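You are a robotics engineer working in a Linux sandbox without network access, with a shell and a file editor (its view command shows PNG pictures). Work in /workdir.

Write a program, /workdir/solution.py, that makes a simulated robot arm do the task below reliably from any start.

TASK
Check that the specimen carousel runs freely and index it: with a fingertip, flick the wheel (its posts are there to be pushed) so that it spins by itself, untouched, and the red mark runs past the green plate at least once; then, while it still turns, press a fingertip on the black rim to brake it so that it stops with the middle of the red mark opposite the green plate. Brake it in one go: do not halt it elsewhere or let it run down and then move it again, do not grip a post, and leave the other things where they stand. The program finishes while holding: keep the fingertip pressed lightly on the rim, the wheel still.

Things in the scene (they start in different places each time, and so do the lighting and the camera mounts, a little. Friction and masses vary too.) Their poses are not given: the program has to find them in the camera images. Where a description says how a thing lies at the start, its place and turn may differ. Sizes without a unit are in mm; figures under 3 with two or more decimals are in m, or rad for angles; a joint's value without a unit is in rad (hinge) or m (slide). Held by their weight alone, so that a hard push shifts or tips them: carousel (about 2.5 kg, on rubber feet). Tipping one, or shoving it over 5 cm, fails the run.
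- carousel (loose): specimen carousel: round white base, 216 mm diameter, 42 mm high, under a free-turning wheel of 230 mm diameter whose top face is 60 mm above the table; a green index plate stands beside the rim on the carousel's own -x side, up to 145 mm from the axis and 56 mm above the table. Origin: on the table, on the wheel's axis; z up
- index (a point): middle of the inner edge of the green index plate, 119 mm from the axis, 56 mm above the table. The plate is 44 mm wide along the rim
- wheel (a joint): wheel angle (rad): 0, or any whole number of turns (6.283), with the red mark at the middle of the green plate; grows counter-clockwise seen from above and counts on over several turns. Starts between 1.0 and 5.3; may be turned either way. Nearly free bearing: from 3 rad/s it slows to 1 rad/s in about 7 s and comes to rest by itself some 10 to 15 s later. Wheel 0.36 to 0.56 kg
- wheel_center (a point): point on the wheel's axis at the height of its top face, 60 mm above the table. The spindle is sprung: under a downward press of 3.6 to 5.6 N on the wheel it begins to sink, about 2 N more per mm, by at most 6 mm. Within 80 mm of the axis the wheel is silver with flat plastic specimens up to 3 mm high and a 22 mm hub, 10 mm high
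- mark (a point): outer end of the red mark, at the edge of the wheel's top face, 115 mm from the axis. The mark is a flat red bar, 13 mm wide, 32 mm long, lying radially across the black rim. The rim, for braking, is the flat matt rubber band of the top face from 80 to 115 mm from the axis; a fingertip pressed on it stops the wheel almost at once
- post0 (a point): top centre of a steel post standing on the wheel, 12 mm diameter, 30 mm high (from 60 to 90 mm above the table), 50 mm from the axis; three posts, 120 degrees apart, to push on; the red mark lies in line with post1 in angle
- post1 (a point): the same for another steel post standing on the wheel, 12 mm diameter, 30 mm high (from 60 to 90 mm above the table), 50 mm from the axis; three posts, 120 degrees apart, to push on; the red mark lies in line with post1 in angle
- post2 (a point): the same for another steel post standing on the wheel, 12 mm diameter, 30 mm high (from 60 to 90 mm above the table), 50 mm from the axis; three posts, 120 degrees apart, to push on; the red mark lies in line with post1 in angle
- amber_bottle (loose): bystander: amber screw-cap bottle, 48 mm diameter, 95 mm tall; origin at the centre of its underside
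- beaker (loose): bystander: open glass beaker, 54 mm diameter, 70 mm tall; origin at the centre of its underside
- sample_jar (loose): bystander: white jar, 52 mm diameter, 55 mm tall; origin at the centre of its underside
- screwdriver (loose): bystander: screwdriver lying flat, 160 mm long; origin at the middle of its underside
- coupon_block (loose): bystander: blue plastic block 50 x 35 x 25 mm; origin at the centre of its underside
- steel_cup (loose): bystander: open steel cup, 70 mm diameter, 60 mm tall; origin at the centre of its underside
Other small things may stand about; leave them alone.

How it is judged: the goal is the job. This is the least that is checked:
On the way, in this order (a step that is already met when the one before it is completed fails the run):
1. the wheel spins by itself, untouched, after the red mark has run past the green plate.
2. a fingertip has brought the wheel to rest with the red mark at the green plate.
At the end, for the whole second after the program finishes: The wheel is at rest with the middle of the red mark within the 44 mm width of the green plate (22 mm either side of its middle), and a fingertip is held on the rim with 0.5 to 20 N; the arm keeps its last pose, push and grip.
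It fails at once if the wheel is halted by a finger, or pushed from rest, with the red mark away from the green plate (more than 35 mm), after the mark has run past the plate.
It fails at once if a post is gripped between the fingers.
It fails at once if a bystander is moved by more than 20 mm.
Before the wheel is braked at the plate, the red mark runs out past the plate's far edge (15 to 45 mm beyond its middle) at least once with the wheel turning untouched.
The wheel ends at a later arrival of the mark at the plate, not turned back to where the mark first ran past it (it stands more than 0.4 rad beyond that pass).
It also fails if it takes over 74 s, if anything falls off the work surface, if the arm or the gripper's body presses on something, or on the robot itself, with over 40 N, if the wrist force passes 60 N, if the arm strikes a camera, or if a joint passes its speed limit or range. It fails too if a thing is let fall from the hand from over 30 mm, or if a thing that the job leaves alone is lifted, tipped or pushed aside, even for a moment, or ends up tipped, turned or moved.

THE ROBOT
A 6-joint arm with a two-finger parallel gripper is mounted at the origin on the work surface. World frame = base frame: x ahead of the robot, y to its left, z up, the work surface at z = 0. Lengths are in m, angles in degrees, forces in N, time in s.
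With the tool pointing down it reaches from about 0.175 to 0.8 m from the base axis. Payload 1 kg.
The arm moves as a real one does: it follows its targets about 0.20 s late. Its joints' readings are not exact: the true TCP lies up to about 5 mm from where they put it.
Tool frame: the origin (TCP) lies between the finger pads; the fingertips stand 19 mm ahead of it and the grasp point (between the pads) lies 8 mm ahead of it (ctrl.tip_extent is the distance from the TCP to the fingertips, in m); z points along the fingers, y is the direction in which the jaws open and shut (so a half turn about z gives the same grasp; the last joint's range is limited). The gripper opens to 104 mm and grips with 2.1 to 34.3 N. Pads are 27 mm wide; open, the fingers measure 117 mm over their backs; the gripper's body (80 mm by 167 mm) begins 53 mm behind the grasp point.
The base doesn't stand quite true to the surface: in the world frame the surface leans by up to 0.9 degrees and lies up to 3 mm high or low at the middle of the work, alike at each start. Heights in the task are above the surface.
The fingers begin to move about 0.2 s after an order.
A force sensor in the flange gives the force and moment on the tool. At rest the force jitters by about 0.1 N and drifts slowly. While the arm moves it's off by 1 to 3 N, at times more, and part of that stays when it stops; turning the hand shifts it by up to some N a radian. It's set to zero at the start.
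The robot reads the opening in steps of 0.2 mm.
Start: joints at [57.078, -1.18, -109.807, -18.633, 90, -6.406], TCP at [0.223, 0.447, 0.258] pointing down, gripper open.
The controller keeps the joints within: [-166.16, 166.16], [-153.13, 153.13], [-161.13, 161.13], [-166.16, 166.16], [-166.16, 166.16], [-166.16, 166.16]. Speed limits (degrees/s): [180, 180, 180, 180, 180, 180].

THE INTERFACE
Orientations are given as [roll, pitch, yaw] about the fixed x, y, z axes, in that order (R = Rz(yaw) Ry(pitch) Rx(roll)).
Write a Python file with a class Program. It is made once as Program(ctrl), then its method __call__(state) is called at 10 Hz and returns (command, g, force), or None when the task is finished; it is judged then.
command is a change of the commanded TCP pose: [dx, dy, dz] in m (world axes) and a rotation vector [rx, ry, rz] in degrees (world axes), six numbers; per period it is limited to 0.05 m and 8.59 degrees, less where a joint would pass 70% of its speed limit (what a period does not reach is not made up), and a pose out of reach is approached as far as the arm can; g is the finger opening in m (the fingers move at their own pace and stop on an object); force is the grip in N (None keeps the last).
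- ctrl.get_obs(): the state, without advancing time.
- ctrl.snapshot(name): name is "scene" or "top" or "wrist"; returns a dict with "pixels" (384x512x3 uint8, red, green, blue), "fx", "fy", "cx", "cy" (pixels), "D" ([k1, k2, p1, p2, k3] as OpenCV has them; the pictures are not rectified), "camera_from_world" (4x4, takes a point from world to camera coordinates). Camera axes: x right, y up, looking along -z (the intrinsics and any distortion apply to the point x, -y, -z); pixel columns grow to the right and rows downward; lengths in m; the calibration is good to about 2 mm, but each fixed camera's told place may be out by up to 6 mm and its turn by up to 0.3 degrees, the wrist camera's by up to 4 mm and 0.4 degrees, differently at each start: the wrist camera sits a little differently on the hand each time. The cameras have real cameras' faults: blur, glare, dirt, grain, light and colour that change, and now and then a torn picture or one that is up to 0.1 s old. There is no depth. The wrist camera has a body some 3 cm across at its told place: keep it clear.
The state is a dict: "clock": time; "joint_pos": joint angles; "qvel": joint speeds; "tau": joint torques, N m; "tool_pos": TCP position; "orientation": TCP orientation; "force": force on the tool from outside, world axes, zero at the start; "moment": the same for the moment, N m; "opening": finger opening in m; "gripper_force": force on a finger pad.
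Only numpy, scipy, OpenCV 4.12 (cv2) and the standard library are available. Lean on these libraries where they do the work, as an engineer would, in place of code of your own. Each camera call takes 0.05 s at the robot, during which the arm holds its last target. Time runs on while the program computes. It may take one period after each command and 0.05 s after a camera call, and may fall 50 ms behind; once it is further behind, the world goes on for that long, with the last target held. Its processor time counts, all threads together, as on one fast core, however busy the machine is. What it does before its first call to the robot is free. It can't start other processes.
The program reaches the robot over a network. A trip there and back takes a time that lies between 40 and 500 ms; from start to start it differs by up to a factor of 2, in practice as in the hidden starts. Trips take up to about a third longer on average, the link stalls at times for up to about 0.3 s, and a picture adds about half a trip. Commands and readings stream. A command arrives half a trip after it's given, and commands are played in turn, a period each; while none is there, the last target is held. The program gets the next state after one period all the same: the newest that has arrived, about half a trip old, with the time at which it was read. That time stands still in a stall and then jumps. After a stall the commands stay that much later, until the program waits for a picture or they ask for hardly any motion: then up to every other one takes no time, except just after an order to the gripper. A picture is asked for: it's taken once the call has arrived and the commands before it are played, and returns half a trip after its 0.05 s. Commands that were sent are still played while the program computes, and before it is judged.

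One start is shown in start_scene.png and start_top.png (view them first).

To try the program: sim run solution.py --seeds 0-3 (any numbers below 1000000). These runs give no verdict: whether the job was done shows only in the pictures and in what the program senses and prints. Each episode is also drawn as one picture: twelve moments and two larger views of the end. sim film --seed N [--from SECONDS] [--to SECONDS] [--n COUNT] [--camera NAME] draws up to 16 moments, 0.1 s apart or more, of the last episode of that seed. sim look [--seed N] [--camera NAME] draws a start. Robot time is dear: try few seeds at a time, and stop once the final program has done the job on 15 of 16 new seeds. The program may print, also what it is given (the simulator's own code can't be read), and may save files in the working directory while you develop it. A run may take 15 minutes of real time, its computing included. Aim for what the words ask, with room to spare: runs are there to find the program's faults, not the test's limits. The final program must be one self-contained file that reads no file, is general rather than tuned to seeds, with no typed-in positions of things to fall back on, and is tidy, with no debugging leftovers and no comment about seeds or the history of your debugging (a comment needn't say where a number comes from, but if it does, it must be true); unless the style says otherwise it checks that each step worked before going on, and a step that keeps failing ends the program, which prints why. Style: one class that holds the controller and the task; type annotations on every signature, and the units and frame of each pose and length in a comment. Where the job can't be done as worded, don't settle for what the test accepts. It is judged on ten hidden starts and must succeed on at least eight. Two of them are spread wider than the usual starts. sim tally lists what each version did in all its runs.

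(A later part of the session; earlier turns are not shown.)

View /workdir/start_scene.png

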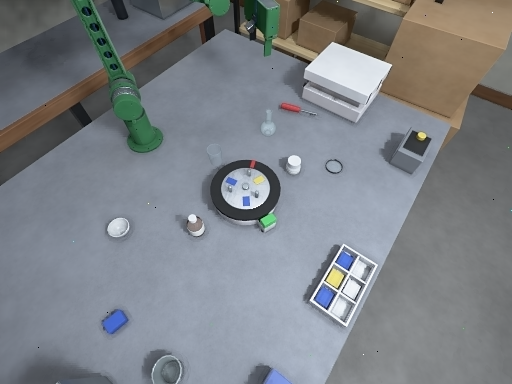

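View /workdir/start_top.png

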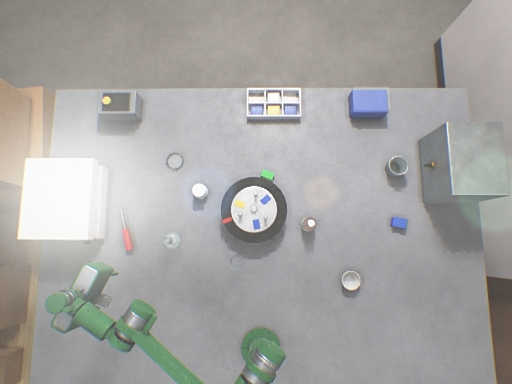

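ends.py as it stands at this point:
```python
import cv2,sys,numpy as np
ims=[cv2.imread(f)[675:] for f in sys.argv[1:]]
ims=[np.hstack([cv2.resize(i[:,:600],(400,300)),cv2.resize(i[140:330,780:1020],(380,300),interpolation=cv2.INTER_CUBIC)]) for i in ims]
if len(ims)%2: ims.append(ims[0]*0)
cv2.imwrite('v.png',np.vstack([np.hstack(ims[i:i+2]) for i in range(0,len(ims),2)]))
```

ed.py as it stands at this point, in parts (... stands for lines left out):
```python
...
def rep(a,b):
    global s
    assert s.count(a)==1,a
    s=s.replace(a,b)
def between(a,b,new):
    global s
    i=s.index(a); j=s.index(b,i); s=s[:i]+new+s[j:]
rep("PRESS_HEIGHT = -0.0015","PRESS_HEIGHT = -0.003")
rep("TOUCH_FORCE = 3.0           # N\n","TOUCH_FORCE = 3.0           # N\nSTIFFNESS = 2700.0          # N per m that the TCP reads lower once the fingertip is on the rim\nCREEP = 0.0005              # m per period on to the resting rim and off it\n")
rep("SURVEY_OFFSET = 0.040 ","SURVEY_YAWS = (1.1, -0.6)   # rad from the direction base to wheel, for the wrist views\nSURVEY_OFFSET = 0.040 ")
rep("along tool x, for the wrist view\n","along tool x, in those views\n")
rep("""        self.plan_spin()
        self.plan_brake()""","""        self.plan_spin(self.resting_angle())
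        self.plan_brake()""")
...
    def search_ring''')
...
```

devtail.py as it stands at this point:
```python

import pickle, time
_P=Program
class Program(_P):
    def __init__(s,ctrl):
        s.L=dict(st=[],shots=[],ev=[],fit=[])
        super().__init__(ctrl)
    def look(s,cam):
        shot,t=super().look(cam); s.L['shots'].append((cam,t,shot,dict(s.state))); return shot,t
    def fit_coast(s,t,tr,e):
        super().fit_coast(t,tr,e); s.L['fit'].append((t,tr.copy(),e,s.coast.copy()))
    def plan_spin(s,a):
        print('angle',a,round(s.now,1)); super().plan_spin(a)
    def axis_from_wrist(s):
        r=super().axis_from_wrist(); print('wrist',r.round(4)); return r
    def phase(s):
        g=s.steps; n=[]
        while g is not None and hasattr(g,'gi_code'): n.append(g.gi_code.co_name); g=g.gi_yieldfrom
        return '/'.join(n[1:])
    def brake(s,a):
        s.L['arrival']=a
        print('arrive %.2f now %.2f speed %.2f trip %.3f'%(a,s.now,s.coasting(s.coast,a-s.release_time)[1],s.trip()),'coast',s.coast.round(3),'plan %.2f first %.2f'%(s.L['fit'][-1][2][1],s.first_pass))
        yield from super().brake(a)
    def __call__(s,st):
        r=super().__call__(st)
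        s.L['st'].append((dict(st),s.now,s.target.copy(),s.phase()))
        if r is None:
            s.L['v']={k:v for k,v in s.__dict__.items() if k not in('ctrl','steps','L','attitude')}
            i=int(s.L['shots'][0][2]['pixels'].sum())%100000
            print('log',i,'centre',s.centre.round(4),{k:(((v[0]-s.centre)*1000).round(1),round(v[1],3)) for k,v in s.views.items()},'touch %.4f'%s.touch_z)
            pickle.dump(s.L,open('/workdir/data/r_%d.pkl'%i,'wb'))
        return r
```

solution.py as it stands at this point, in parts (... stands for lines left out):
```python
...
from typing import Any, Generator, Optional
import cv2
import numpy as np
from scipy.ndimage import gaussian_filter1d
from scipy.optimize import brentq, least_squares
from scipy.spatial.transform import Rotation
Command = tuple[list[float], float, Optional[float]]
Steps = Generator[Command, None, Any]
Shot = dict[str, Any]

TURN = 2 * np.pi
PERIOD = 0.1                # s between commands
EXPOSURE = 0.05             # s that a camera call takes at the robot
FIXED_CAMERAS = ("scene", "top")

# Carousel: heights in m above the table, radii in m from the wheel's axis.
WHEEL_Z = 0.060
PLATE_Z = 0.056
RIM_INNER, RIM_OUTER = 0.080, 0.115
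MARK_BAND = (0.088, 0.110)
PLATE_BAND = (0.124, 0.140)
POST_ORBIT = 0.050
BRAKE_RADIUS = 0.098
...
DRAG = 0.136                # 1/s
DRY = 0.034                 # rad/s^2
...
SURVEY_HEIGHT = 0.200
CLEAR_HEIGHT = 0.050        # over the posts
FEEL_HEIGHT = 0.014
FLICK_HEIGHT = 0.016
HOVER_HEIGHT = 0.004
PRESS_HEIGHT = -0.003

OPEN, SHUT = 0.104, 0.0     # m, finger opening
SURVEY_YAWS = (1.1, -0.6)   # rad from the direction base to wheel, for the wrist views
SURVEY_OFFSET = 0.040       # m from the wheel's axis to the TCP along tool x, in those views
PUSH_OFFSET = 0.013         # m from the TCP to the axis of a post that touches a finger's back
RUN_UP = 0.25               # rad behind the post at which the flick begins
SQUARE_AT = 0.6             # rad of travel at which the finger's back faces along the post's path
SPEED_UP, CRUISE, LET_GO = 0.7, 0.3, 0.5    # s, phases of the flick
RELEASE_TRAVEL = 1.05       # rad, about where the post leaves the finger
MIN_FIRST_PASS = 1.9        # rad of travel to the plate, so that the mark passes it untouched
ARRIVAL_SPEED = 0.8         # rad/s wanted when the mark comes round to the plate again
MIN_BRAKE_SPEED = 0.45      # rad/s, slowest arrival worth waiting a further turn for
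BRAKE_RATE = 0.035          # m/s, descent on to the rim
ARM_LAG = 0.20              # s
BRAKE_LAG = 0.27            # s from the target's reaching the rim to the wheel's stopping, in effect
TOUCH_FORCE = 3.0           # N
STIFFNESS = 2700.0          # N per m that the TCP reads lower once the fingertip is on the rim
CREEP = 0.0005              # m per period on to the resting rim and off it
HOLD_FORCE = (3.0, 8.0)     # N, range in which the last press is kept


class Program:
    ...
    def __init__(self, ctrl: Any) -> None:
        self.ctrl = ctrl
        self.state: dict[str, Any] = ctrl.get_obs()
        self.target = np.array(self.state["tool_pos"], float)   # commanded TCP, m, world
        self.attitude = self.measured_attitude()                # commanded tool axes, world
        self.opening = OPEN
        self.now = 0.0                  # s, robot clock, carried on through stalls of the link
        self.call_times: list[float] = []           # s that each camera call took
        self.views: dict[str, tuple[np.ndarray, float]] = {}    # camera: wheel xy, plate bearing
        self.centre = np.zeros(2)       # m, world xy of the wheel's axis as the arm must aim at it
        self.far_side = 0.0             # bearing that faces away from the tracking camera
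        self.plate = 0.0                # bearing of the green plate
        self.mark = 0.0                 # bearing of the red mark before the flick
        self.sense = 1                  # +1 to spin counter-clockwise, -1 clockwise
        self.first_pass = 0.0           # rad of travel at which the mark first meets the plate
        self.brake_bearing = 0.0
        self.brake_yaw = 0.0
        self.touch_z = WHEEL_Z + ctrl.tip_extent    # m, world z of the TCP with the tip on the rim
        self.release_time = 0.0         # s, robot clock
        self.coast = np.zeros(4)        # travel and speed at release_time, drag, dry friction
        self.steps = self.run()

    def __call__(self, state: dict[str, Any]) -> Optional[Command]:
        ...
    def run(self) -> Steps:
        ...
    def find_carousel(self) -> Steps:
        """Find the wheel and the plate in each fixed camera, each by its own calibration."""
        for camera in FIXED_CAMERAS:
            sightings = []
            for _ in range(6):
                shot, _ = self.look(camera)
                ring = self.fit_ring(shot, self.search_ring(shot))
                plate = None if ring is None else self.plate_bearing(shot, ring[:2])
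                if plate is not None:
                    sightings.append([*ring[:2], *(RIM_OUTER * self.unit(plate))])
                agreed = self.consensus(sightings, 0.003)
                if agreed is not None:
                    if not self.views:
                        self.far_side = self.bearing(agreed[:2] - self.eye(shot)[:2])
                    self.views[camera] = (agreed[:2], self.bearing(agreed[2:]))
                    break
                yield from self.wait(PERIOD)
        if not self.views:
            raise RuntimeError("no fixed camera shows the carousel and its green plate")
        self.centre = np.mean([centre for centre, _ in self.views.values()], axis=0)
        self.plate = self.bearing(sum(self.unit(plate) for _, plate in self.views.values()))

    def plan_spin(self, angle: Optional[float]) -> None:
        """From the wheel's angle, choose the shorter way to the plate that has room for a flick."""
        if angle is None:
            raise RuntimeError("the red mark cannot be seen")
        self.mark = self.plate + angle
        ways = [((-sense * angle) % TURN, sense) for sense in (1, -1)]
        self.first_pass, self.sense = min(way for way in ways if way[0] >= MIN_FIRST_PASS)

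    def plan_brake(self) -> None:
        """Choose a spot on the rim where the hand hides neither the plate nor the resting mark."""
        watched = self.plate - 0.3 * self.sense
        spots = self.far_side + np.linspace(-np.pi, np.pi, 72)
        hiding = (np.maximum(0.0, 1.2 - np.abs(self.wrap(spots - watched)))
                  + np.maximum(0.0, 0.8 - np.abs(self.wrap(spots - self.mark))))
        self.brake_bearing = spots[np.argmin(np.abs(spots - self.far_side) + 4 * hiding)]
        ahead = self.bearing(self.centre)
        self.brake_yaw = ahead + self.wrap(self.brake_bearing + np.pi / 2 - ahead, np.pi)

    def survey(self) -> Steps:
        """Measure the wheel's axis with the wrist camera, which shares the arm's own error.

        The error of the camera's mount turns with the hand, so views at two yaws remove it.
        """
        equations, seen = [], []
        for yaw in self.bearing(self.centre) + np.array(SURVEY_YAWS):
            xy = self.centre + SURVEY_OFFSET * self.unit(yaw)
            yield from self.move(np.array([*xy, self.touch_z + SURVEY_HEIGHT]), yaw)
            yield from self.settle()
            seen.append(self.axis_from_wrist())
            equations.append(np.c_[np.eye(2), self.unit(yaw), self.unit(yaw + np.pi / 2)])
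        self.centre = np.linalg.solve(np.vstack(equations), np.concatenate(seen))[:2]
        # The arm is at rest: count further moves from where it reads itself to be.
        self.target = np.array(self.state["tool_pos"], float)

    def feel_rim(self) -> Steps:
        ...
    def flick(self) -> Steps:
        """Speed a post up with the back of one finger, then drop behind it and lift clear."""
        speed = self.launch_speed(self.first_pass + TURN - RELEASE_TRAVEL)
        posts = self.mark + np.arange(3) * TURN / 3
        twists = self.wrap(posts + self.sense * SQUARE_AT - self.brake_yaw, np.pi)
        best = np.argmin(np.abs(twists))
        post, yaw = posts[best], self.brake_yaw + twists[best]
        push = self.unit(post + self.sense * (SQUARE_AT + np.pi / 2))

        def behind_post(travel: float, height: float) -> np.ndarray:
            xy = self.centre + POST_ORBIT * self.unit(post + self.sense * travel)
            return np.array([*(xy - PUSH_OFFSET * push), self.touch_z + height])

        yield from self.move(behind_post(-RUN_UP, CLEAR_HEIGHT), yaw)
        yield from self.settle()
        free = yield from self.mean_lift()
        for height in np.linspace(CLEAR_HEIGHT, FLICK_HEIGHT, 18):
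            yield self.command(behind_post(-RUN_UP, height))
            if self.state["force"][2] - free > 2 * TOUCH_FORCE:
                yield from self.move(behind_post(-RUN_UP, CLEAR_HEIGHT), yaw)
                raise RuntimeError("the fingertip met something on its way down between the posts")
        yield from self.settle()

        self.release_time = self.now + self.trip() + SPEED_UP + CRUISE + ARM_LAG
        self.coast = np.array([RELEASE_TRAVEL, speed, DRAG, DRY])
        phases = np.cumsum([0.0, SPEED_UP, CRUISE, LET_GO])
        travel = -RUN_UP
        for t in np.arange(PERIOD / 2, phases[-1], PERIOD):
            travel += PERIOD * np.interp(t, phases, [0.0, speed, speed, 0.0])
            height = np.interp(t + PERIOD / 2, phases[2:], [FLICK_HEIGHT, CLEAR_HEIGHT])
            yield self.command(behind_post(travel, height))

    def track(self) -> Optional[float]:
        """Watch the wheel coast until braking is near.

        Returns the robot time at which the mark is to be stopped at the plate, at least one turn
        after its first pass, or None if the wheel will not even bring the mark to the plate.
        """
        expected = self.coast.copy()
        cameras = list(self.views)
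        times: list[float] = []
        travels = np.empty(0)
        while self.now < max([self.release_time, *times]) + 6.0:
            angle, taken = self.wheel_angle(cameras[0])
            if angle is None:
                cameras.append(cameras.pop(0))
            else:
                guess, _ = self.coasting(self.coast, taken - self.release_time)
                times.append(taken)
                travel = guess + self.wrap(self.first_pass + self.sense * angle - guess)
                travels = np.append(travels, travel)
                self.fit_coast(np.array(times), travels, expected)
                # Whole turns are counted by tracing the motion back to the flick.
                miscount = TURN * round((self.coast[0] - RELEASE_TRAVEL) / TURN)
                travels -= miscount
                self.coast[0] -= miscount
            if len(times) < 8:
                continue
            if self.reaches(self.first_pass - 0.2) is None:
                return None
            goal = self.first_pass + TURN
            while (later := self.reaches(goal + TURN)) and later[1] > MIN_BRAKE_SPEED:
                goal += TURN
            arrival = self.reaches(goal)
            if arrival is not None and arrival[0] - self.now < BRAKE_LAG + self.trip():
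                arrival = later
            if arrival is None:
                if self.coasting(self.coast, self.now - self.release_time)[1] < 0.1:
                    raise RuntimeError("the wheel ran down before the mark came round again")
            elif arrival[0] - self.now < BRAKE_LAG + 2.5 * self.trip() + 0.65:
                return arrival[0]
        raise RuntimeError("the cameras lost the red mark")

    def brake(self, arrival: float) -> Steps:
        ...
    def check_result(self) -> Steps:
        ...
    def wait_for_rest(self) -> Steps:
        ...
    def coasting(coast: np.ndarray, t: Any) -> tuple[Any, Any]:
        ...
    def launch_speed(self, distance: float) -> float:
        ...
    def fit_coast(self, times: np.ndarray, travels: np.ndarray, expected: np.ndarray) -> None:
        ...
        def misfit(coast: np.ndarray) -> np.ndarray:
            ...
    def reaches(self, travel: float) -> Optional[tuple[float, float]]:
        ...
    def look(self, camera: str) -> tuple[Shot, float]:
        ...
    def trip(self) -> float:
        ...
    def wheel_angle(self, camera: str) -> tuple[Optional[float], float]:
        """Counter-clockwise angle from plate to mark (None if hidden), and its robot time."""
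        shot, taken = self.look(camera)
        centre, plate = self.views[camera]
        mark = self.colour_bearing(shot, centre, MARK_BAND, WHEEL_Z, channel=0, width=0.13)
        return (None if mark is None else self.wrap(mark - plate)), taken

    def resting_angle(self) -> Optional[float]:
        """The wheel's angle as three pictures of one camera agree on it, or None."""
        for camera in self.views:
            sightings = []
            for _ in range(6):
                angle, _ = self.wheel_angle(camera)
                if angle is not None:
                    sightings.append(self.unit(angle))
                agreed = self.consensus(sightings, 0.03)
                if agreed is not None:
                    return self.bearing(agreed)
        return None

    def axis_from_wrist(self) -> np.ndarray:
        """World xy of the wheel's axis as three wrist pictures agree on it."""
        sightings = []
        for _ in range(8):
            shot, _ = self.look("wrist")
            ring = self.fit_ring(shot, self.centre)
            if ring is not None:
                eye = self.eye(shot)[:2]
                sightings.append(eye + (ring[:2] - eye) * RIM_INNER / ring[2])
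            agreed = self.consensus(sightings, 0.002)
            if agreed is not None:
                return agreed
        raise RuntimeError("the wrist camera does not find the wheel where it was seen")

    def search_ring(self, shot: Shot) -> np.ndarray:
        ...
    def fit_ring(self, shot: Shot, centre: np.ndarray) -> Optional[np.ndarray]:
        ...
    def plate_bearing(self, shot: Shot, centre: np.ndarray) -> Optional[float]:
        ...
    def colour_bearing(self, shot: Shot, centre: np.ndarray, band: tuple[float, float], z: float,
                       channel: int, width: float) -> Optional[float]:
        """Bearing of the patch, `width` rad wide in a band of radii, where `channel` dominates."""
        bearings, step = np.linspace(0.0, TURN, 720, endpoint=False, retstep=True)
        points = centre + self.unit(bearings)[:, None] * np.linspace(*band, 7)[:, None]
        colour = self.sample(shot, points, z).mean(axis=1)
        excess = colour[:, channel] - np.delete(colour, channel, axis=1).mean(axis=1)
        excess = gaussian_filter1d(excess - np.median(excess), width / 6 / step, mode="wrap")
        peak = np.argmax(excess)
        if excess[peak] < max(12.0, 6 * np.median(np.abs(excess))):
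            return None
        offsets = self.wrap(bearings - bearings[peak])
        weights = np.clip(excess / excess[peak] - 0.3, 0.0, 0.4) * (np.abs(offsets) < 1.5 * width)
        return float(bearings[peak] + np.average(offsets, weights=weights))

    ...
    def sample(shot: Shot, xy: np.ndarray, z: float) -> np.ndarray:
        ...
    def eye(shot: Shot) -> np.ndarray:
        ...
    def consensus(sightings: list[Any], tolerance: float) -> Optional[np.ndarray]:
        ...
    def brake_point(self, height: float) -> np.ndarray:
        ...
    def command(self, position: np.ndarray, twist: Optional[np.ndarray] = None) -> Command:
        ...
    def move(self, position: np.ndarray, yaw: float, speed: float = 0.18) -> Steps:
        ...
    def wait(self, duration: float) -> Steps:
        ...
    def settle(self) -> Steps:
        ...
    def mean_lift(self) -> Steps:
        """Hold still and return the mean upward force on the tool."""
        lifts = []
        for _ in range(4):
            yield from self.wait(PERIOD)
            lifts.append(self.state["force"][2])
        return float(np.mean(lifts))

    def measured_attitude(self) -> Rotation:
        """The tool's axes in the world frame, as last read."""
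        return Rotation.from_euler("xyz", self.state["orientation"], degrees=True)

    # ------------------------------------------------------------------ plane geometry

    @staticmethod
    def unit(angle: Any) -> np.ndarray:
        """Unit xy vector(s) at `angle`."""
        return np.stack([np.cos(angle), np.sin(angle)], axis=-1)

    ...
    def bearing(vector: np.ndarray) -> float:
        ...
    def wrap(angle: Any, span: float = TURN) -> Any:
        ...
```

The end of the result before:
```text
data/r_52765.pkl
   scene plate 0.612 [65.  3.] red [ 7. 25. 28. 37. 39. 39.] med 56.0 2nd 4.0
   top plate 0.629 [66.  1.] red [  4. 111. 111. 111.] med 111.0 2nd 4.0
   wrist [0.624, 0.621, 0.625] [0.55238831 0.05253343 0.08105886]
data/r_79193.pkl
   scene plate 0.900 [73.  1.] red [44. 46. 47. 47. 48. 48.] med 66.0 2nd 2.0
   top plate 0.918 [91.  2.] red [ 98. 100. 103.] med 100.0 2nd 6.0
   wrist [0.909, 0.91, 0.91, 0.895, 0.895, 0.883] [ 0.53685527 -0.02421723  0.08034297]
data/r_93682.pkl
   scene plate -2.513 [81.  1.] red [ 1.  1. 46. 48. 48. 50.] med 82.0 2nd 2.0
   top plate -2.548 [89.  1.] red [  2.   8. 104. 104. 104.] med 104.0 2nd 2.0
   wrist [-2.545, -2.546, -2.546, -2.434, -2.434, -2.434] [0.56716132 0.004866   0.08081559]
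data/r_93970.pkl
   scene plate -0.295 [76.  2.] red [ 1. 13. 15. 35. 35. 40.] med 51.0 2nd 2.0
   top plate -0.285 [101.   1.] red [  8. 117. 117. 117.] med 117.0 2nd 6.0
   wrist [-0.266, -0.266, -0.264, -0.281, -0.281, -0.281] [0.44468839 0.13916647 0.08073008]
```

```bash
cd /workdir; cat > ed2.py <<'E'
exec(open('ed.py').read().split('rep("PRESS')[0])
rep('''        self.views: dict[str, tuple[np.ndarray, float]] = {}    # camera: wheel xy, plate bearing
''','''        self.views: dict[str, np.ndarray] = {}      # m, world xy of the axis by each fixed camera
''')
rep('''FIXED_CAMERAS = ("scene", "top")''','''FIXED_CAMERAS = ("scene", "top")    # in order of preference for tracking''')
rep('''        """Find the wheel and the plate in each fixed camera, each by its own calibration."""''',
'''        """Find the wheel in each fixed camera; the top one has the last word on the plate."""''')
rep('''                    self.views[camera] = (agreed[:2], self.bearing(agreed[2:]))
''','''                    self.views[camera] = agreed[:2]
                    self.plate = self.bearing(agreed[2:])
''')
between("        self.centre = np.mean([centre","    def plan_spin",'''        self.centre = np.mean(list(self.views.values()), axis=0)

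''')
between("        centre, plate = self.views[camera]","    def resting_angle",'''        centre = self.views[camera]
        mark = self.colour_bearing(shot, centre, MARK_BAND, WHEEL_Z, channel=0, width=0.13)
        return (None if mark is None else self.wrap(mark - self.plate)), taken

''')
rep("max(12.0, 6","max(18.0, 6")
rep("ARRIVAL_SPEED = 0.8         #","ARRIVAL_SPEED = 0.85        #")
between("    def plan_brake","        ahead = self.bearing",'''    def plan_brake(self) -> None:
        """Choose a spot on the rim, in easy reach, where the hand hides neither plate nor mark."""
        watched = self.plate - 0.3 * self.sense
        spots = self.far_side + np.linspace(-np.pi, np.pi, 72)
        hiding = (np.maximum(0.0, 1.2 - np.abs(self.wrap(spots - watched)))
                  + np.maximum(0.0, 0.8 - np.abs(self.wrap(spots - self.mark))))
        reach = np.linalg.norm(self.centre + BRAKE_RADIUS * self.unit(spots), axis=1)
        strain = np.abs(reach - np.clip(reach, *EASY_REACH))
        cost = np.abs(spots - self.far_side) + 4 * hiding + 50 * strain
        self.brake_bearing = spots[np.argmin(cost)]
''')
rep("OPEN, SHUT =","EASY_REACH = (0.25, 0.70)   # m from the base axis\nOPEN, SHUT =")
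between("        equations, seen = [], []","        # The arm is at rest",'''        # Unknowns: the axis (world xy) and the mount's error, which is weakly drawn to zero.
        equations, seen = [0.1 * np.eye(2, 4, 2)], [np.zeros(2)]
        for yaw in self.bearing(self.centre) + np.array(SURVEY_YAWS):
            xy = self.centre + SURVEY_OFFSET * self.unit(yaw)
            yield from self.move(np.array([*xy, self.touch_z + SURVEY_HEIGHT]), yaw)
            yield from self.settle()
            axis = self.axis_from_wrist()
            if axis is not None:
                seen.append(axis)
                equations.append(np.c_[np.eye(2), self.unit(yaw), self.unit(yaw + np.pi / 2)])
        if len(seen) == 1:
            raise RuntimeError("the wrist camera does not find the wheel where it was seen")
        self.centre = np.linalg.lstsq(np.vstack(equations), np.concatenate(seen), rcond=None)[0][:2]
''')
rep('''    def axis_from_wrist(self) -> np.ndarray:
        """World xy of the wheel's axis as three wrist pictures agree on it."""''','''    def axis_from_wrist(self) -> Optional[np.ndarray]:
        """World xy of the wheel's axis as three wrist pictures agree on it, or None."""''')
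rep('''                return agreed
        raise RuntimeError("the wrist camera does not find the wheel where it was seen")
''','''                return agreed
        return None
''')
rep('''                cameras.append(cameras.pop(0))
            else:
''','''                cameras.append(cameras.pop(0))
            elif self.call_times[-1] < 1.4 * np.median(self.call_times):    # not held up by a stall
''')
rep("len(times) < 8","len(times) < 5")
rep('''                return arrival[0]
''','''                print(f"The wheel runs freely: let go at {self.coast[1]:.2f} rad/s, "
                      f"to be braked after {goal:.1f} rad at {arrival[1]:.2f} rad/s.")
                return arrival[0]
''')
rep('''        self.attitude = self.measured_attitude()                # commanded tool axes, world
''','''        self.attitude = Rotation.from_euler(                    # commanded tool axes, world
            "xyz", self.state["orientation"], degrees=True)
''')
between("    def measured_attitude","    # ------------------------------------------------------------------ plane","")
open('solution.py','w').write(s)
E
python3 ed2.py && sim run solution.py --seeds 100-103
```

```text
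seed 100: ran (38.13 s, 0.05 s of it while the program computed)
  peaks (forces smoothed over 0.04 s; joint_speed as a share of its limit): {'wrist_N': 6.24, 'joint_speed': 0.37}
  printed:
    The wheel runs freely: let go at 2.26 rad/s, to be braked after 11.5 rad at 0.25 rad/s.
    Holding the rim with 5.5 N.
    Done: wheel still, mark -2.9 mm from the plate's middle.
seed 101: ran (31.96 s, 0.26 s of it while the program computed)
  peaks (forces smoothed over 0.04 s; joint_speed as a share of its limit): {'wrist_N': 5.79, 'joint_speed': 0.4}
  printed:
    The wheel runs freely: let go at 2.48 rad/s, to be braked after 8.6 rad at 1.40 rad/s.
    Holding the rim with 4.6 N.
    Done: wheel still, mark -12.4 mm from the plate's middle.
seed 102: ran (35.82 s, 0.34 s of it while the program computed)
  peaks (forces smoothed over 0.04 s; joint_speed as a share of its limit): {'wrist_N': 7.46, 'joint_speed': 0.4}
  printed:
    The wheel runs freely: let go at 1.96 rad/s, to be braked after 8.6 rad at 0.75 rad/s.
    Holding the rim with 4.3 N.
    Done: wheel still, mark -7.4 mm from the plate's middle.
seed 103: ran (36.68 s, 0.16 s of it while the program computed)
  peaks (forces smoothed over 0.04 s; joint_speed as a share of its limit): {'wrist_N': 7.07, 'joint_speed': 0.39}
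  printed:
    The wheel runs freely: let go at 2.52 rad/s, to be braked after 11.0 rad at 0.88 rad/s.
    Holding the rim with 6.0 N.
    Done: wheel still, mark -12.9 mm from the plate's middle.
seed 100 drawn, picture: /workdir/pics/film_12_100.png
seed 101 drawn, picture: /workdir/pics/film_12_101.png
seed 102 drawn, picture: /workdir/pics/film_12_102.png
seed 103 drawn, picture: /workdir/pics/film_12_103.png
4 run
```

```bash
cd /workdir; cat > t2.py <<'E'
import numpy as np,pickle,glob
n=0;st=[]
for f in glob.glob('data/r_*'):
    L=pickle.load(open(f,'rb')); c=np.array([s[0]['clock'] for s in L['st']]); now=np.array([s[1] for s in L['st']])
    d=now-c; d=d[d<0.4]; n+=len(d); st+=list(d[d>0.05].round(2))
print(n,sorted(st))
rng=np.random.default_rng(0)
def sim(v,up,cr,lg,runup,stall,N=3000):
    ph=np.cumsum([0,up,cr,lg]); ts=np.arange(.05,ph[-1],.1)
    x=np.r_[0,np.cumsum(.1*np.interp(ts,ph,[0,v,v,0]))]; tk=np.arange(len(x))*.1
    gap=runup-0.05+rng.normal(0,.04,N); e=rng.uniform(.2,.5,N)
    s0=rng.integers(0,len(x),N)*.1; sd=rng.uniform(0.03,.3,N)*stall
    a=np.zeros(N);b=a.copy();w=a.copy();p=gap.copy();dt=.004;lead=a.copy()
    for t in np.arange(0,2.2,dt):
        tt=np.where(t<s0,t,np.maximum(s0,t-sd)); u=np.interp(tt,tk,x)
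        a+=(u-a)*dt/.05; vb=(a-b)/.05; b+=vb*dt; p+=w*dt; w*=1-.15*dt
        h=(b>=p)&(vb>w); w=np.where(h,vb+e*(vb-w),w); p=np.maximum(p,b)
        lead=np.where(tt-.1<ph[2]+.5*lg,np.maximum(lead,p-b),lead)
    return np.percentile(w*1.15,[1,5,20,50,95]).round(2),np.percentile(lead,[95,100]).round(2),round(x[int(round(ph[2]*10))]-runup,2)
for prof in [(2.3,.7,.3,.5,.25),(3,.7,.2,.4,.25),(3,.5,.3,.4,.25),(3,.4,.3,.4,.25),(2.8,.3,.3,.4,.3),(2.8,.3,.4,.4,.3),(2.7,.2,.4,.4,.3),(2.5,.2,.4,.4,.45),(2.5,.3,.4,.4,.55),(2.4,.2,.5,.4,.6)]:
    print(prof,sim(*prof,0),sim(*prof,1)[:2])
E
python3 t2.py; python3 ends.py pics/film_12_*
```

View /workdir/v.png

```text
909 [np.float64(0.05), np.float64(0.06), np.float64(0.07), np.float64(0.07), np.float64(0.07), np.float64(0.07), np.float64(0.08), np.float64(0.08), np.float64(0.09), np.float64(0.09), np.float64(0.11), np.float64(0.12), np.float64(0.12), np.float64(0.13), np.float64(0.14), np.float64(0.15), np.float64(0.15), np.float64(0.15), np.float64(0.15), np.float64(0.16), np.float64(0.18), np.float64(0.18), np.float64(0.18), np.float64(0.19), np.float64(0.19), np.float64(0.22), np.float64(0.22), np.float64(0.33), np.float64(0.33), np.float64(0.36), np.float64(0.38)]
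(2.3, 0.7, 0.3, 0.5, 0.25) (array([2.15, 2.18, 2.21, 2.21, 2.26]), array([0.26, 0.32]), np.float64(1.25)) (array([1.52, 1.82, 2.16, 2.21, 2.51]), array([0.68, 0.83]))
(3, 0.7, 0.2, 0.4, 0.25) (array([2.77, 2.82, 2.82, 2.82, 2.84]), array([0.26, 0.36]), np.float64(1.4)) (array([1.94, 2.37, 2.8 , 2.82, 3.27]), array([0.84, 1.02]))
(3, 0.5, 0.3, 0.4, 0.25) (array([2.72, 2.76, 2.79, 2.79, 2.87]), array([0.26, 0.33]), np.float64(1.4)) (array([1.88, 2.16, 2.73, 2.79, 3.11]), array([0.87, 1.09]))
(3, 0.4, 0.3, 0.4, 0.25) (array([2.66, 2.7 , 2.75, 2.75, 2.85]), array([0.27, 0.35]), np.float64(1.25)) (array([1.84, 2.08, 2.68, 2.75, 2.97]), array([0.88, 1.05]))
(2.8, 0.3, 0.3, 0.4, 0.3) (array([2.33, 2.37, 2.46, 2.53, 2.74]), array([0.34, 0.49]), np.float64(0.96)) (array([1.93, 2.13, 2.38, 2.53, 2.73]), array([0.85, 1.35]))
(2.8, 0.3, 0.4, 0.4, 0.3) (array([2.39, 2.42, 2.52, 2.57, 2.72]), array([0.34, 0.57]), np.float64(1.24)) (array([1.96, 2.18, 2.44, 2.57, 2.74]), array([0.88, 1.25]))
(2.7, 0.2, 0.4, 0.4, 0.3) (array([2.3 , 2.34, 2.42, 2.5 , 2.89]), array([0.49, 0.65]), np.float64(1.05)) (array([2.16, 2.3 , 2.41, 2.51, 2.9 ]), array([1.05, 1.38]))
(2.5, 0.2, 0.4, 0.4, 0.45) (array([2.39, 2.46, 2.57, 2.76, 3.04]), array([0.61, 0.66]), np.float64(0.8)) (array([1.76, 2.23, 2.49, 2.71, 3.07]), array([1.28, 1.62]))
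(2.5, 0.3, 0.4, 0.4, 0.55) (array([2.49, 2.54, 2.64, 2.83, 3.13]), array([0.65, 0.68]), np.float64(0.82)) (array([1.88, 2.27, 2.57, 2.79, 3.14]), array([1.29, 1.63]))
(2.4, 0.2, 0.5, 0.4, 0.6) (array([2.48, 2.52, 2.61, 2.81, 3.08]), array([0.69, 0.72]), np.float64(0.84)) (array([2.14, 2.27, 2.55, 2.76, 3.09]), array([1.31, 1.64]))
```

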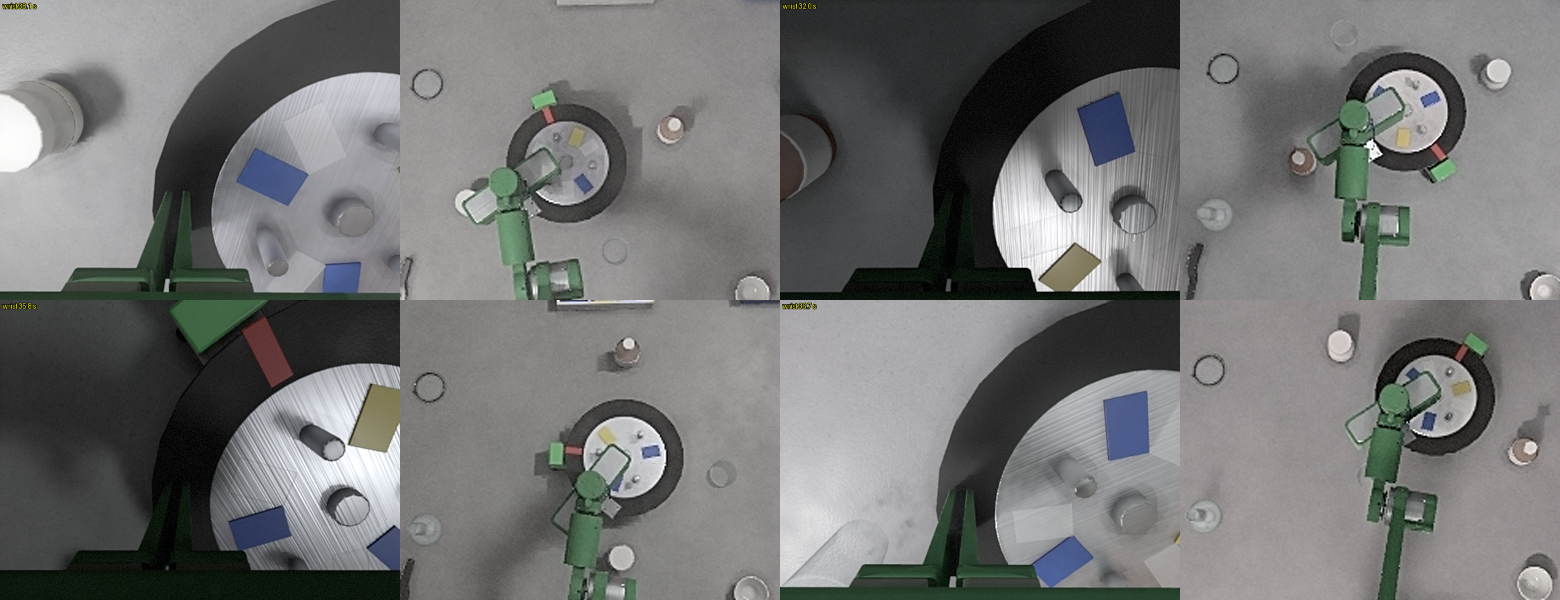

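```bash
cd /workdir; cat > ed3.py <<'E'
exec(open('ed.py').read().split('rep("PRESS')[0])
rep("0.7, 0.3, 0.5    #","0.6, 0.2, 0.4    #")
rep("SQUARE_AT = 0.6 ","SQUARE_AT = 0.7 ")
rep("RUN_UP = 0.25","RUN_UP = 0.28")
rep("RELEASE_TRAVEL = 1.05","RELEASE_TRAVEL = 1.3 ")
rep("MIN_FIRST_PASS = 1.9","MIN_FIRST_PASS = 2.1")
rep("# rad/s wanted when the mark comes round to the plate again","# rad/s wanted two turns after the first pass")
rep("MIN_BRAKE_SPEED = 0.45","MIN_BRAKE_SPEED = 0.5 ")
rep("BRAKE_LAG = 0.27","BRAKE_LAG = 0.21")
rep("        speed = self.launch_speed(self.first_pass + TURN - RELEASE_TRAVEL)","        # One turn more than the job needs, so that a flick weakened by a stall will still do.\n        speed = self.launch_speed(self.first_pass + 2 * TURN - RELEASE_TRAVEL)")
rep("< BRAKE_LAG + self.trip():","< BRAKE_LAG + self.trip() + PERIOD:")
open('solution.py','w').write(s)
s=open('devtail.py').read()
rep("{k:(((v[0]-s.centre)*1000).round(1),round(v[1],3)) for","{k:((v-s.centre)*1000).round(1) for")
rep("print('wrist',r.round(4))","print('wrist',r)")
rep("    def phase","""    def check_result(s):
        yield from super().check_result()
        while s.target[2]<s.touch_z+.002: yield s.command(s.target+[0,0,CREEP])
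        yield from s.move(s.brake_point(.06),s.brake_yaw,.08)
        a=s.bearing(s.centre); yaw=a+s.wrap(s.plate+np.pi/2-a,np.pi); yaw+=0.6*np.sign(s.wrap(s.plate-yaw)); s.opening=OPEN
        yield from s.move(np.array([*(s.centre+.06*s.unit(yaw)),.28]),yaw)
        yield from s.settle()
        sh,_=s.look('wrist'); r=s.fit_ring(sh,s.centre)[:2]
        m=s.colour_bearing(sh,r,MARK_BAND,WHEEL_Z,0,.13); p=s.plate_bearing(sh,r)
        print('closeup mm %.1f  scene mm %.1f'%(115*s.sense*s.wrap(m-p),115*s.sense*s.resting_angle()))
    def phase""")
open('devtail.py','w').write(s)
E
python3 ed3.py && cat solution.py devtail.py > dev.py && sim run dev.py --seeds 100,101,103
```

```text
seed 100: ran (37.83 s, 0.48 s of it while the program computed)
  peaks (forces smoothed over 0.04 s; joint_speed as a share of its limit): {'wrist_N': 5.9, 'joint_speed': 0.38}
  printed:
    angle -1.0978955056360482 2.4
    wrist [0.47773274 0.03242758]
    wrist [0.47851931 0.03726106]
    angle -1.0840289757770916 19.5
    The wheel runs freely: let go at 2.92 rad/s, to be braked after 11.5 rad at 1.26 rad/s.
    arrive 29.61 now 28.99 speed 1.26 trip 0.083 coast [1.482 2.919 0.148 0.035] plan 3.39 first 5.20
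    Holding the rim with 3.7 N.
    Done: wheel still, mark -3.8 mm from the plate's middle.
    closeup mm -7.3  scene mm -6.4
    log 84833 centre [0.4802 0.0345] {'scene': array([3.6, 2.9]), 'top': array([ 0.7, -9.2])} touch 0.0795
seed 101: ran (44.06 s, 0.35 s of it while the program computed)
  peaks (forces smoothed over 0.04 s; joint_speed as a share of its limit): {'wrist_N': 5.8, 'joint_speed': 0.38}
  printed:
    angle 2.281776463346311 2.0
    wrist [ 0.55863528 -0.0476635 ]
    wrist [ 0.55933968 -0.04383635]
    angle 2.2955546983109665 19.8
    The wheel runs freely: let go at 3.47 rad/s, to be braked after 21.1 rad at 0.88 rad/s.
    arrive 35.30 now 34.37 speed 0.88 trip 0.061 coast [1.382 3.472 0.111 0.039] plan 2.96 first 2.30
    Holding the rim with 4.5 N.
    Done: wheel still, mark +3.4 mm from the plate's middle.
    closeup mm 4.0  scene mm 1.1
    log 40010 centre [ 0.5607 -0.0461] {'scene': array([4.1, 1.4]), 'top': array([ 3.4, -1.6])} touch 0.0785
seed 103: ran (38.63 s, 0.05 s of it while the program computed)
  peaks (forces smoothed over 0.04 s; joint_speed as a share of its limit): {'wrist_N': 7.07, 'joint_speed': 0.39}
  printed:
    angle -1.5917391293446084 2.2
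    wrist [ 0.58342835 -0.13203684]
    wrist [ 0.5823107  -0.12851253]
    angle -1.57947841679984 21.6
    The wheel runs freely: let go at 3.27 rad/s, to be braked after 11.0 rad at 1.69 rad/s.
    arrive 30.82 now 29.94 speed 1.69 trip 0.089 coast [1.683 3.271 0.156 0.035] plan 3.32 first 4.70
    Holding the rim with 4.9 N.
    Done: wheel still, mark +3.5 mm from the plate's middle.
    closeup mm 3.0  scene mm 1.0
    log 95277 centre [ 0.5844 -0.1298] {'scene': array([ 1.2, -8.1]), 'top': array([2.8, 8.7])} touch 0.0773
seed 100 drawn, picture: /workdir/pics/film_15_100.png
seed 101 drawn, picture: /workdir/pics/film_15_101.png
seed 103 drawn, picture: /workdir/pics/film_15_103.png
3 run
```

```bash
cd /workdir; sed -n 1,325p solution.py; awk 'length>100' solution.py
```

```bash
cd /workdir; sim run solution.py --seeds 200-203
```

```text
"""Flick the specimen carousel, watch it coast, and brake it with the red mark at the green plate.

Unless a comment says otherwise: lengths are in m, angles in rad, times in s and forces in N;
positions are in the world (base) frame; a "bearing" is an angle about the wheel's axis,
counter-clockwise from world +x; a "yaw" is the direction of the tool's x axis, measured likewise,
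with the tool pointing down; "travel" is how far the wheel has turned since before the flick.
"""
from typing import Any, Generator, Optional

import cv2
import numpy as np
from scipy.ndimage import gaussian_filter1d
from scipy.optimize import brentq, least_squares
from scipy.spatial.transform import Rotation

Command = tuple[list[float], float, Optional[float]]
Steps = Generator[Command, None, Any]
Shot = dict[str, Any]

TURN = 2 * np.pi
PERIOD = 0.1                # s between commands
EXPOSURE = 0.05             # s that a camera call takes at the robot
FIXED_CAMERAS = ("scene", "top")    # in order of preference for tracking

# Carousel: heights in m above the table, radii in m from the wheel's axis.
WHEEL_Z = 0.060
PLATE_Z = 0.056
RIM_INNER, RIM_OUTER = 0.080, 0.115
MARK_BAND = (0.088, 0.110)
PLATE_BAND = (0.124, 0.140)
POST_ORBIT = 0.050
BRAKE_RADIUS = 0.098

# Bearing friction expected before the wheel is watched: d(speed)/dt = -DRAG * speed - DRY.
DRAG = 0.136                # 1/s
DRY = 0.034                 # rad/s^2

# Fingertip heights in m above the wheel's top face.
SURVEY_HEIGHT = 0.200
CLEAR_HEIGHT = 0.050        # over the posts
FEEL_HEIGHT = 0.014
FLICK_HEIGHT = 0.016
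HOVER_HEIGHT = 0.004
PRESS_HEIGHT = -0.003

EASY_REACH = (0.25, 0.70)   # m from the base axis
OPEN, SHUT = 0.104, 0.0     # m, finger opening
SURVEY_YAWS = (1.1, -0.6)   # rad from the direction base to wheel, for the wrist views
SURVEY_OFFSET = 0.040       # m from the wheel's axis to the TCP along tool x, in those views
PUSH_OFFSET = 0.013         # m from the TCP to the axis of a post that touches a finger's back
RUN_UP = 0.28               # rad behind the post at which the flick begins
SQUARE_AT = 0.7             # rad of travel at which the finger's back faces along the post's path
SPEED_UP, CRUISE, LET_GO = 0.6, 0.2, 0.4    # s, phases of the flick
RELEASE_TRAVEL = 1.3        # rad, about where the post leaves the finger
MIN_FIRST_PASS = 2.1        # rad of travel to the plate, so that the mark passes it untouched
ARRIVAL_SPEED = 0.85        # rad/s wanted two turns after the first pass
MIN_BRAKE_SPEED = 0.5       # rad/s, slowest arrival worth waiting a further turn for
BRAKE_RATE = 0.035          # m/s, descent on to the rim
ARM_LAG = 0.20              # s
BRAKE_LAG = 0.21            # s from the target's reaching the rim to the wheel's stopping, in effect
TOUCH_FORCE = 3.0           # N
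STIFFNESS = 2700.0          # N per m that the TCP reads lower once the fingertip is on the rim
CREEP = 0.0005              # m per period on to the resting rim and off it
HOLD_FORCE = (3.0, 8.0)     # N, range in which the last press is kept


class Program:
    """Holds the controller and carries out the task, one command per call."""

    def __init__(self, ctrl: Any) -> None:
        self.ctrl = ctrl
        self.state: dict[str, Any] = ctrl.get_obs()
        self.target = np.array(self.state["tool_pos"], float)   # commanded TCP, m, world
        self.attitude = Rotation.from_euler(                    # commanded tool axes, world
            "xyz", self.state["orientation"], degrees=True)
        self.opening = OPEN
        self.now = 0.0                  # s, robot clock, carried on through stalls of the link
        self.call_times: list[float] = []           # s that each camera call took
        self.views: dict[str, np.ndarray] = {}      # m, world xy of the axis by each fixed camera
        self.centre = np.zeros(2)       # m, world xy of the wheel's axis as the arm must aim at it
        self.far_side = 0.0             # bearing that faces away from the tracking camera
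        self.plate = 0.0                # bearing of the green plate
        self.mark = 0.0                 # bearing of the red mark before the flick
        self.sense = 1                  # +1 to spin counter-clockwise, -1 clockwise
        self.first_pass = 0.0           # rad of travel at which the mark first meets the plate
        self.brake_bearing = 0.0
        self.brake_yaw = 0.0
        self.touch_z = WHEEL_Z + ctrl.tip_extent    # m, world z of the TCP with the tip on the rim
        self.release_time = 0.0         # s, robot clock
        self.coast = np.zeros(4)        # travel and speed at release_time, drag, dry friction
        self.steps = self.run()

    def __call__(self, state: dict[str, Any]) -> Optional[Command]:
        self.state = state
        self.now = max(self.now + PERIOD, state["clock"])
        try:
            return next(self.steps, None)
        except RuntimeError as reason:
            print(f"Stopped: {reason}")
            return None

    # ------------------------------------------------------------------ the task

    def run(self) -> Steps:
        """The whole job; a step that cannot be made to work raises RuntimeError."""
        yield from self.find_carousel()
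        self.plan_spin(self.resting_angle())
        self.plan_brake()
        yield from self.survey()
        yield from self.feel_rim()
        for _ in range(3):
            self.plan_spin((yield from self.wait_for_rest()))
            yield from self.flick()
            yield from self.move(self.brake_point(CLEAR_HEIGHT), self.brake_yaw)
            yield from self.move(self.brake_point(HOVER_HEIGHT), self.brake_yaw, speed=0.06)
            arrival = self.track()
            if arrival is not None:
                break
            print("The flick did not carry the mark to the plate.")
            yield from self.move(self.brake_point(CLEAR_HEIGHT), self.brake_yaw)
        else:
            raise RuntimeError("three flicks failed to set the wheel spinning")
        yield from self.brake(arrival)
        yield from self.check_result()

    def find_carousel(self) -> Steps:
        """Find the wheel in each fixed camera; the top one has the last word on the plate."""
        for camera in FIXED_CAMERAS:
            sightings = []
            for _ in range(6):
                shot, _ = self.look(camera)
                ring = self.fit_ring(shot, self.search_ring(shot))
                plate = None if ring is None else self.plate_bearing(shot, ring[:2])
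                if plate is not None:
                    sightings.append([*ring[:2], *(RIM_OUTER * self.unit(plate))])
                agreed = self.consensus(sightings, 0.003)
                if agreed is not None:
                    if not self.views:
                        self.far_side = self.bearing(agreed[:2] - self.eye(shot)[:2])
                    self.views[camera] = agreed[:2]
                    self.plate = self.bearing(agreed[2:])
                    break
                yield from self.wait(PERIOD)
        if not self.views:
            raise RuntimeError("no fixed camera shows the carousel and its green plate")
        self.centre = np.mean(list(self.views.values()), axis=0)

    def plan_spin(self, angle: Optional[float]) -> None:
        """From the wheel's angle, choose the shorter way to the plate that has room for a flick."""
        if angle is None:
            raise RuntimeError("the red mark cannot be seen")
        self.mark = self.plate + angle
        ways = [((-sense * angle) % TURN, sense) for sense in (1, -1)]
        self.first_pass, self.sense = min(way for way in ways if way[0] >= MIN_FIRST_PASS)

    def plan_brake(self) -> None:
        """Choose a spot on the rim, in easy reach, where the hand hides neither plate nor mark."""
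        watched = self.plate - 0.3 * self.sense
        spots = self.far_side + np.linspace(-np.pi, np.pi, 72)
        hiding = (np.maximum(0.0, 1.2 - np.abs(self.wrap(spots - watched)))
                  + np.maximum(0.0, 0.8 - np.abs(self.wrap(spots - self.mark))))
        reach = np.linalg.norm(self.centre + BRAKE_RADIUS * self.unit(spots), axis=1)
        strain = np.abs(reach - np.clip(reach, *EASY_REACH))
        cost = np.abs(spots - self.far_side) + 4 * hiding + 50 * strain
        self.brake_bearing = spots[np.argmin(cost)]
        ahead = self.bearing(self.centre)
        self.brake_yaw = ahead + self.wrap(self.brake_bearing + np.pi / 2 - ahead, np.pi)

    def survey(self) -> Steps:
        """Measure the wheel's axis with the wrist camera, which shares the arm's own error.

        The error of the camera's mount turns with the hand, so views at two yaws remove it.
        """
        # Unknowns: the axis (world xy) and the mount's error, which is weakly drawn to zero.
        equations, seen = [0.1 * np.eye(2, 4, 2)], [np.zeros(2)]
        for yaw in self.bearing(self.centre) + np.array(SURVEY_YAWS):
            xy = self.centre + SURVEY_OFFSET * self.unit(yaw)
            yield from self.move(np.array([*xy, self.touch_z + SURVEY_HEIGHT]), yaw)
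            yield from self.settle()
            axis = self.axis_from_wrist()
            if axis is not None:
                seen.append(axis)
                equations.append(np.c_[np.eye(2), self.unit(yaw), self.unit(yaw + np.pi / 2)])
        if len(seen) == 1:
            raise RuntimeError("the wrist camera does not find the wheel where it was seen")
        self.centre = np.linalg.lstsq(np.vstack(equations), np.concatenate(seen), rcond=None)[0][:2]
        # The arm is at rest: count further moves from where it reads itself to be.
        self.target = np.array(self.state["tool_pos"], float)

    def feel_rim(self) -> Steps:
        """Touch the resting wheel at the braking spot to learn the rim's height."""
        self.opening = SHUT
        yield from self.move(self.brake_point(CLEAR_HEIGHT + 0.01), self.brake_yaw)
        for _ in range(30):
            if self.state["opening"] < 0.002:
                break
            yield from self.wait(PERIOD)
        else:
            raise RuntimeError("the fingers do not shut")
        yield from self.move(self.brake_point(FEEL_HEIGHT), self.brake_yaw, speed=0.06)
        yield from self.settle()
        free = yield from self.mean_lift()
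        while self.target[2] > self.touch_z - FEEL_HEIGHT - 0.004:
            yield self.command(self.target - [0, 0, CREEP])
            force = self.state["force"][2] - free
            height = self.state["tool_pos"][2]
            if force > TOUCH_FORCE and (yield from self.mean_lift()) - free > TOUCH_FORCE:
                break
        else:
            raise RuntimeError("the fingertip does not meet the rim")
        self.touch_z = height + force / STIFFNESS
        # A brisk lift would set the wheel drifting.
        while self.target[2] < self.touch_z + 0.002:
            yield self.command(self.target + [0, 0, CREEP])
        yield from self.move(self.brake_point(CLEAR_HEIGHT), self.brake_yaw, speed=0.06)

    def flick(self) -> Steps:
        """Speed a post up with the back of one finger, then drop behind it and lift clear."""
        # One turn more than the job needs, so that a flick weakened by a stall will still do.
        speed = self.launch_speed(self.first_pass + 2 * TURN - RELEASE_TRAVEL)
        posts = self.mark + np.arange(3) * TURN / 3
        twists = self.wrap(posts + self.sense * SQUARE_AT - self.brake_yaw, np.pi)
        best = np.argmin(np.abs(twists))
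        post, yaw = posts[best], self.brake_yaw + twists[best]
        push = self.unit(post + self.sense * (SQUARE_AT + np.pi / 2))

        def behind_post(travel: float, height: float) -> np.ndarray:
            xy = self.centre + POST_ORBIT * self.unit(post + self.sense * travel)
            return np.array([*(xy - PUSH_OFFSET * push), self.touch_z + height])

        yield from self.move(behind_post(-RUN_UP, CLEAR_HEIGHT), yaw)
        yield from self.settle()
        free = yield from self.mean_lift()
        for height in np.linspace(CLEAR_HEIGHT, FLICK_HEIGHT, 18):
            yield self.command(behind_post(-RUN_UP, height))
            if self.state["force"][2] - free > 2 * TOUCH_FORCE:
                yield from self.move(behind_post(-RUN_UP, CLEAR_HEIGHT), yaw)
                raise RuntimeError("the fingertip met something on its way down between the posts")
        yield from self.settle()

        self.release_time = self.now + self.trip() + SPEED_UP + CRUISE + ARM_LAG
        self.coast = np.array([RELEASE_TRAVEL, speed, DRAG, DRY])
        phases = np.cumsum([0.0, SPEED_UP, CRUISE, LET_GO])
        travel = -RUN_UP
        for t in np.arange(PERIOD / 2, phases[-1], PERIOD):
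            travel += PERIOD * np.interp(t, phases, [0.0, speed, speed, 0.0])
            height = np.interp(t + PERIOD / 2, phases[2:], [FLICK_HEIGHT, CLEAR_HEIGHT])
            yield self.command(behind_post(travel, height))

    def track(self) -> Optional[float]:
        """Watch the wheel coast until braking is near.

        Returns the robot time at which the mark is to be stopped at the plate, at least one turn
        after its first pass, or None if the wheel will not even bring the mark to the plate.
        """
        expected = self.coast.copy()
        cameras = list(self.views)
        times: list[float] = []
        travels = np.empty(0)
        while self.now < max([self.release_time, *times]) + 6.0:
            angle, taken = self.wheel_angle(cameras[0])
            if angle is None:
                cameras.append(cameras.pop(0))
            elif self.call_times[-1] < 1.4 * np.median(self.call_times):    # not held up by a stall
                guess, _ = self.coasting(self.coast, taken - self.release_time)
                times.append(taken)
                travel = guess + self.wrap(self.first_pass + self.sense * angle - guess)
                travels = np.append(travels, travel)
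                self.fit_coast(np.array(times), travels, expected)
                # Whole turns are counted by tracing the motion back to the flick.
                miscount = TURN * round((self.coast[0] - RELEASE_TRAVEL) / TURN)
                travels -= miscount
                self.coast[0] -= miscount
            if len(times) < 5:
                continue
            if self.reaches(self.first_pass - 0.2) is None:
                return None
            goal = self.first_pass + TURN
            while (later := self.reaches(goal + TURN)) and later[1] > MIN_BRAKE_SPEED:
                goal += TURN
            arrival = self.reaches(goal)
            if arrival is not None and arrival[0] - self.now < BRAKE_LAG + self.trip() + PERIOD:
                arrival = later
            if arrival is None:
                if self.coasting(self.coast, self.now - self.release_time)[1] < 0.1:
                    raise RuntimeError("the wheel ran down before the mark came round again")
            elif arrival[0] - self.now < BRAKE_LAG + 2.5 * self.trip() + 0.65:
                print(f"The wheel runs freely: let go at {self.coast[1]:.2f} rad/s, "
                      f"to be braked after {goal:.1f} rad at {arrival[1]:.2f} rad/s.")
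                return arrival[0]
        raise RuntimeError("the cameras lost the red mark")

    def brake(self, arrival: float) -> Steps:
        """Press on the rim so that the wheel stops at robot time `arrival`, and hold it lightly."""
        contact = arrival - BRAKE_LAG - self.trip()
        lifts = []
        height = HOVER_HEIGHT
        while height > PRESS_HEIGHT:
            lifts.append(self.state["force"][2])
            height = np.clip(BRAKE_RATE * (contact - self.now - PERIOD), PRESS_HEIGHT, HOVER_HEIGHT)
            yield self.command(self.brake_point(height))
        free = np.median(lifts)
        for _ in range(8):
            yield from self.wait(ARM_LAG + self.trip() + PERIOD)
            force = (yield from self.mean_lift()) - free
            if HOLD_FORCE[0] <= force <= HOLD_FORCE[1]:
                print(f"Holding the rim with {force:.1f} N.")
                return
            yield self.command(self.target + [0, 0, 0.0005 * np.sign(force - HOLD_FORCE[0])])
        raise RuntimeError(f"the press on the rim does not settle (last {force:.1f} N)")

    def check_result(self) -> Steps:
        """Report where the mark stands; the wheel is not moved again, wherever that is."""
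        offset = RIM_OUTER * self.sense * (yield from self.wait_for_rest())
        if abs(offset) > 0.022:
            raise RuntimeError(f"the mark stands {1000 * offset:+.0f} mm from the plate's middle")
        print(f"Done: wheel still, mark {1000 * offset:+.1f} mm from the plate's middle.")

    def wait_for_rest(self) -> Steps:
        """Wait until the wheel is seen to stand still, and return its angle."""
        before = None
        for _ in range(12):
            angle = self.resting_angle()
            if angle is not None and before is not None and abs(self.wrap(angle - before)) < 0.015:
                return angle
BRAKE_LAG = 0.21            # s from the target's reaching the rim to the wheel's stopping, in effect
```

```text
seed 200: ran (31.66 s, 0.21 s of it while the program computed)
  peaks (forces smoothed over 0.04 s; joint_speed as a share of its limit): {'wrist_N': 6.1, 'joint_speed': 0.4}
  printed:
    The wheel runs freely: let go at 2.69 rad/s, to be braked after 9.1 rad at 1.49 rad/s.
    Holding the rim with 5.3 N.
    Done: wheel still, mark -3.4 mm from the plate's middle.
seed 201: ran (31.65 s, 0.05 s of it while the program computed)
  peaks (forces smoothed over 0.04 s; joint_speed as a share of its limit): {'wrist_N': 6.15, 'joint_speed': 0.42}
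  printed:
    The wheel runs freely: let go at 2.42 rad/s, to be braked after 8.6 rad at 1.25 rad/s.
    Holding the rim with 5.4 N.
    Done: wheel still, mark +21.7 mm from the plate's middle.
seed 202: ran (36.46 s, 0.39 s of it while the program computed)
  peaks (forces smoothed over 0.04 s; joint_speed as a share of its limit): {'wrist_N': 6.38, 'joint_speed': 0.38}
  printed:
    The wheel runs freely: let go at 2.96 rad/s, to be braked after 14.9 rad at 0.79 rad/s.
    Holding the rim with 5.6 N.
    Done: wheel still, mark -1.0 mm from the plate's middle.
seed 203: ran (37.64 s, 0.46 s of it while the program computed)
  peaks (forces smoothed over 0.04 s; joint_speed as a share of its limit): {'wrist_N': 7.71, 'joint_speed': 0.4}
  printed:
    The wheel runs freely: let go at 2.88 rad/s, to be braked after 14.9 rad at 0.63 rad/s.
    Holding the rim with 5.8 N.
    Done: wheel still, mark +1.7 mm from the plate's middle.
seed 200 drawn, picture: /workdir/pics/film_19_200.png
seed 201 drawn, picture: /workdir/pics/film_19_201.png
seed 202 drawn, picture: /workdir/pics/film_19_202.png
seed 203 drawn, picture: /workdir/pics/film_19_203.png
4 run
```

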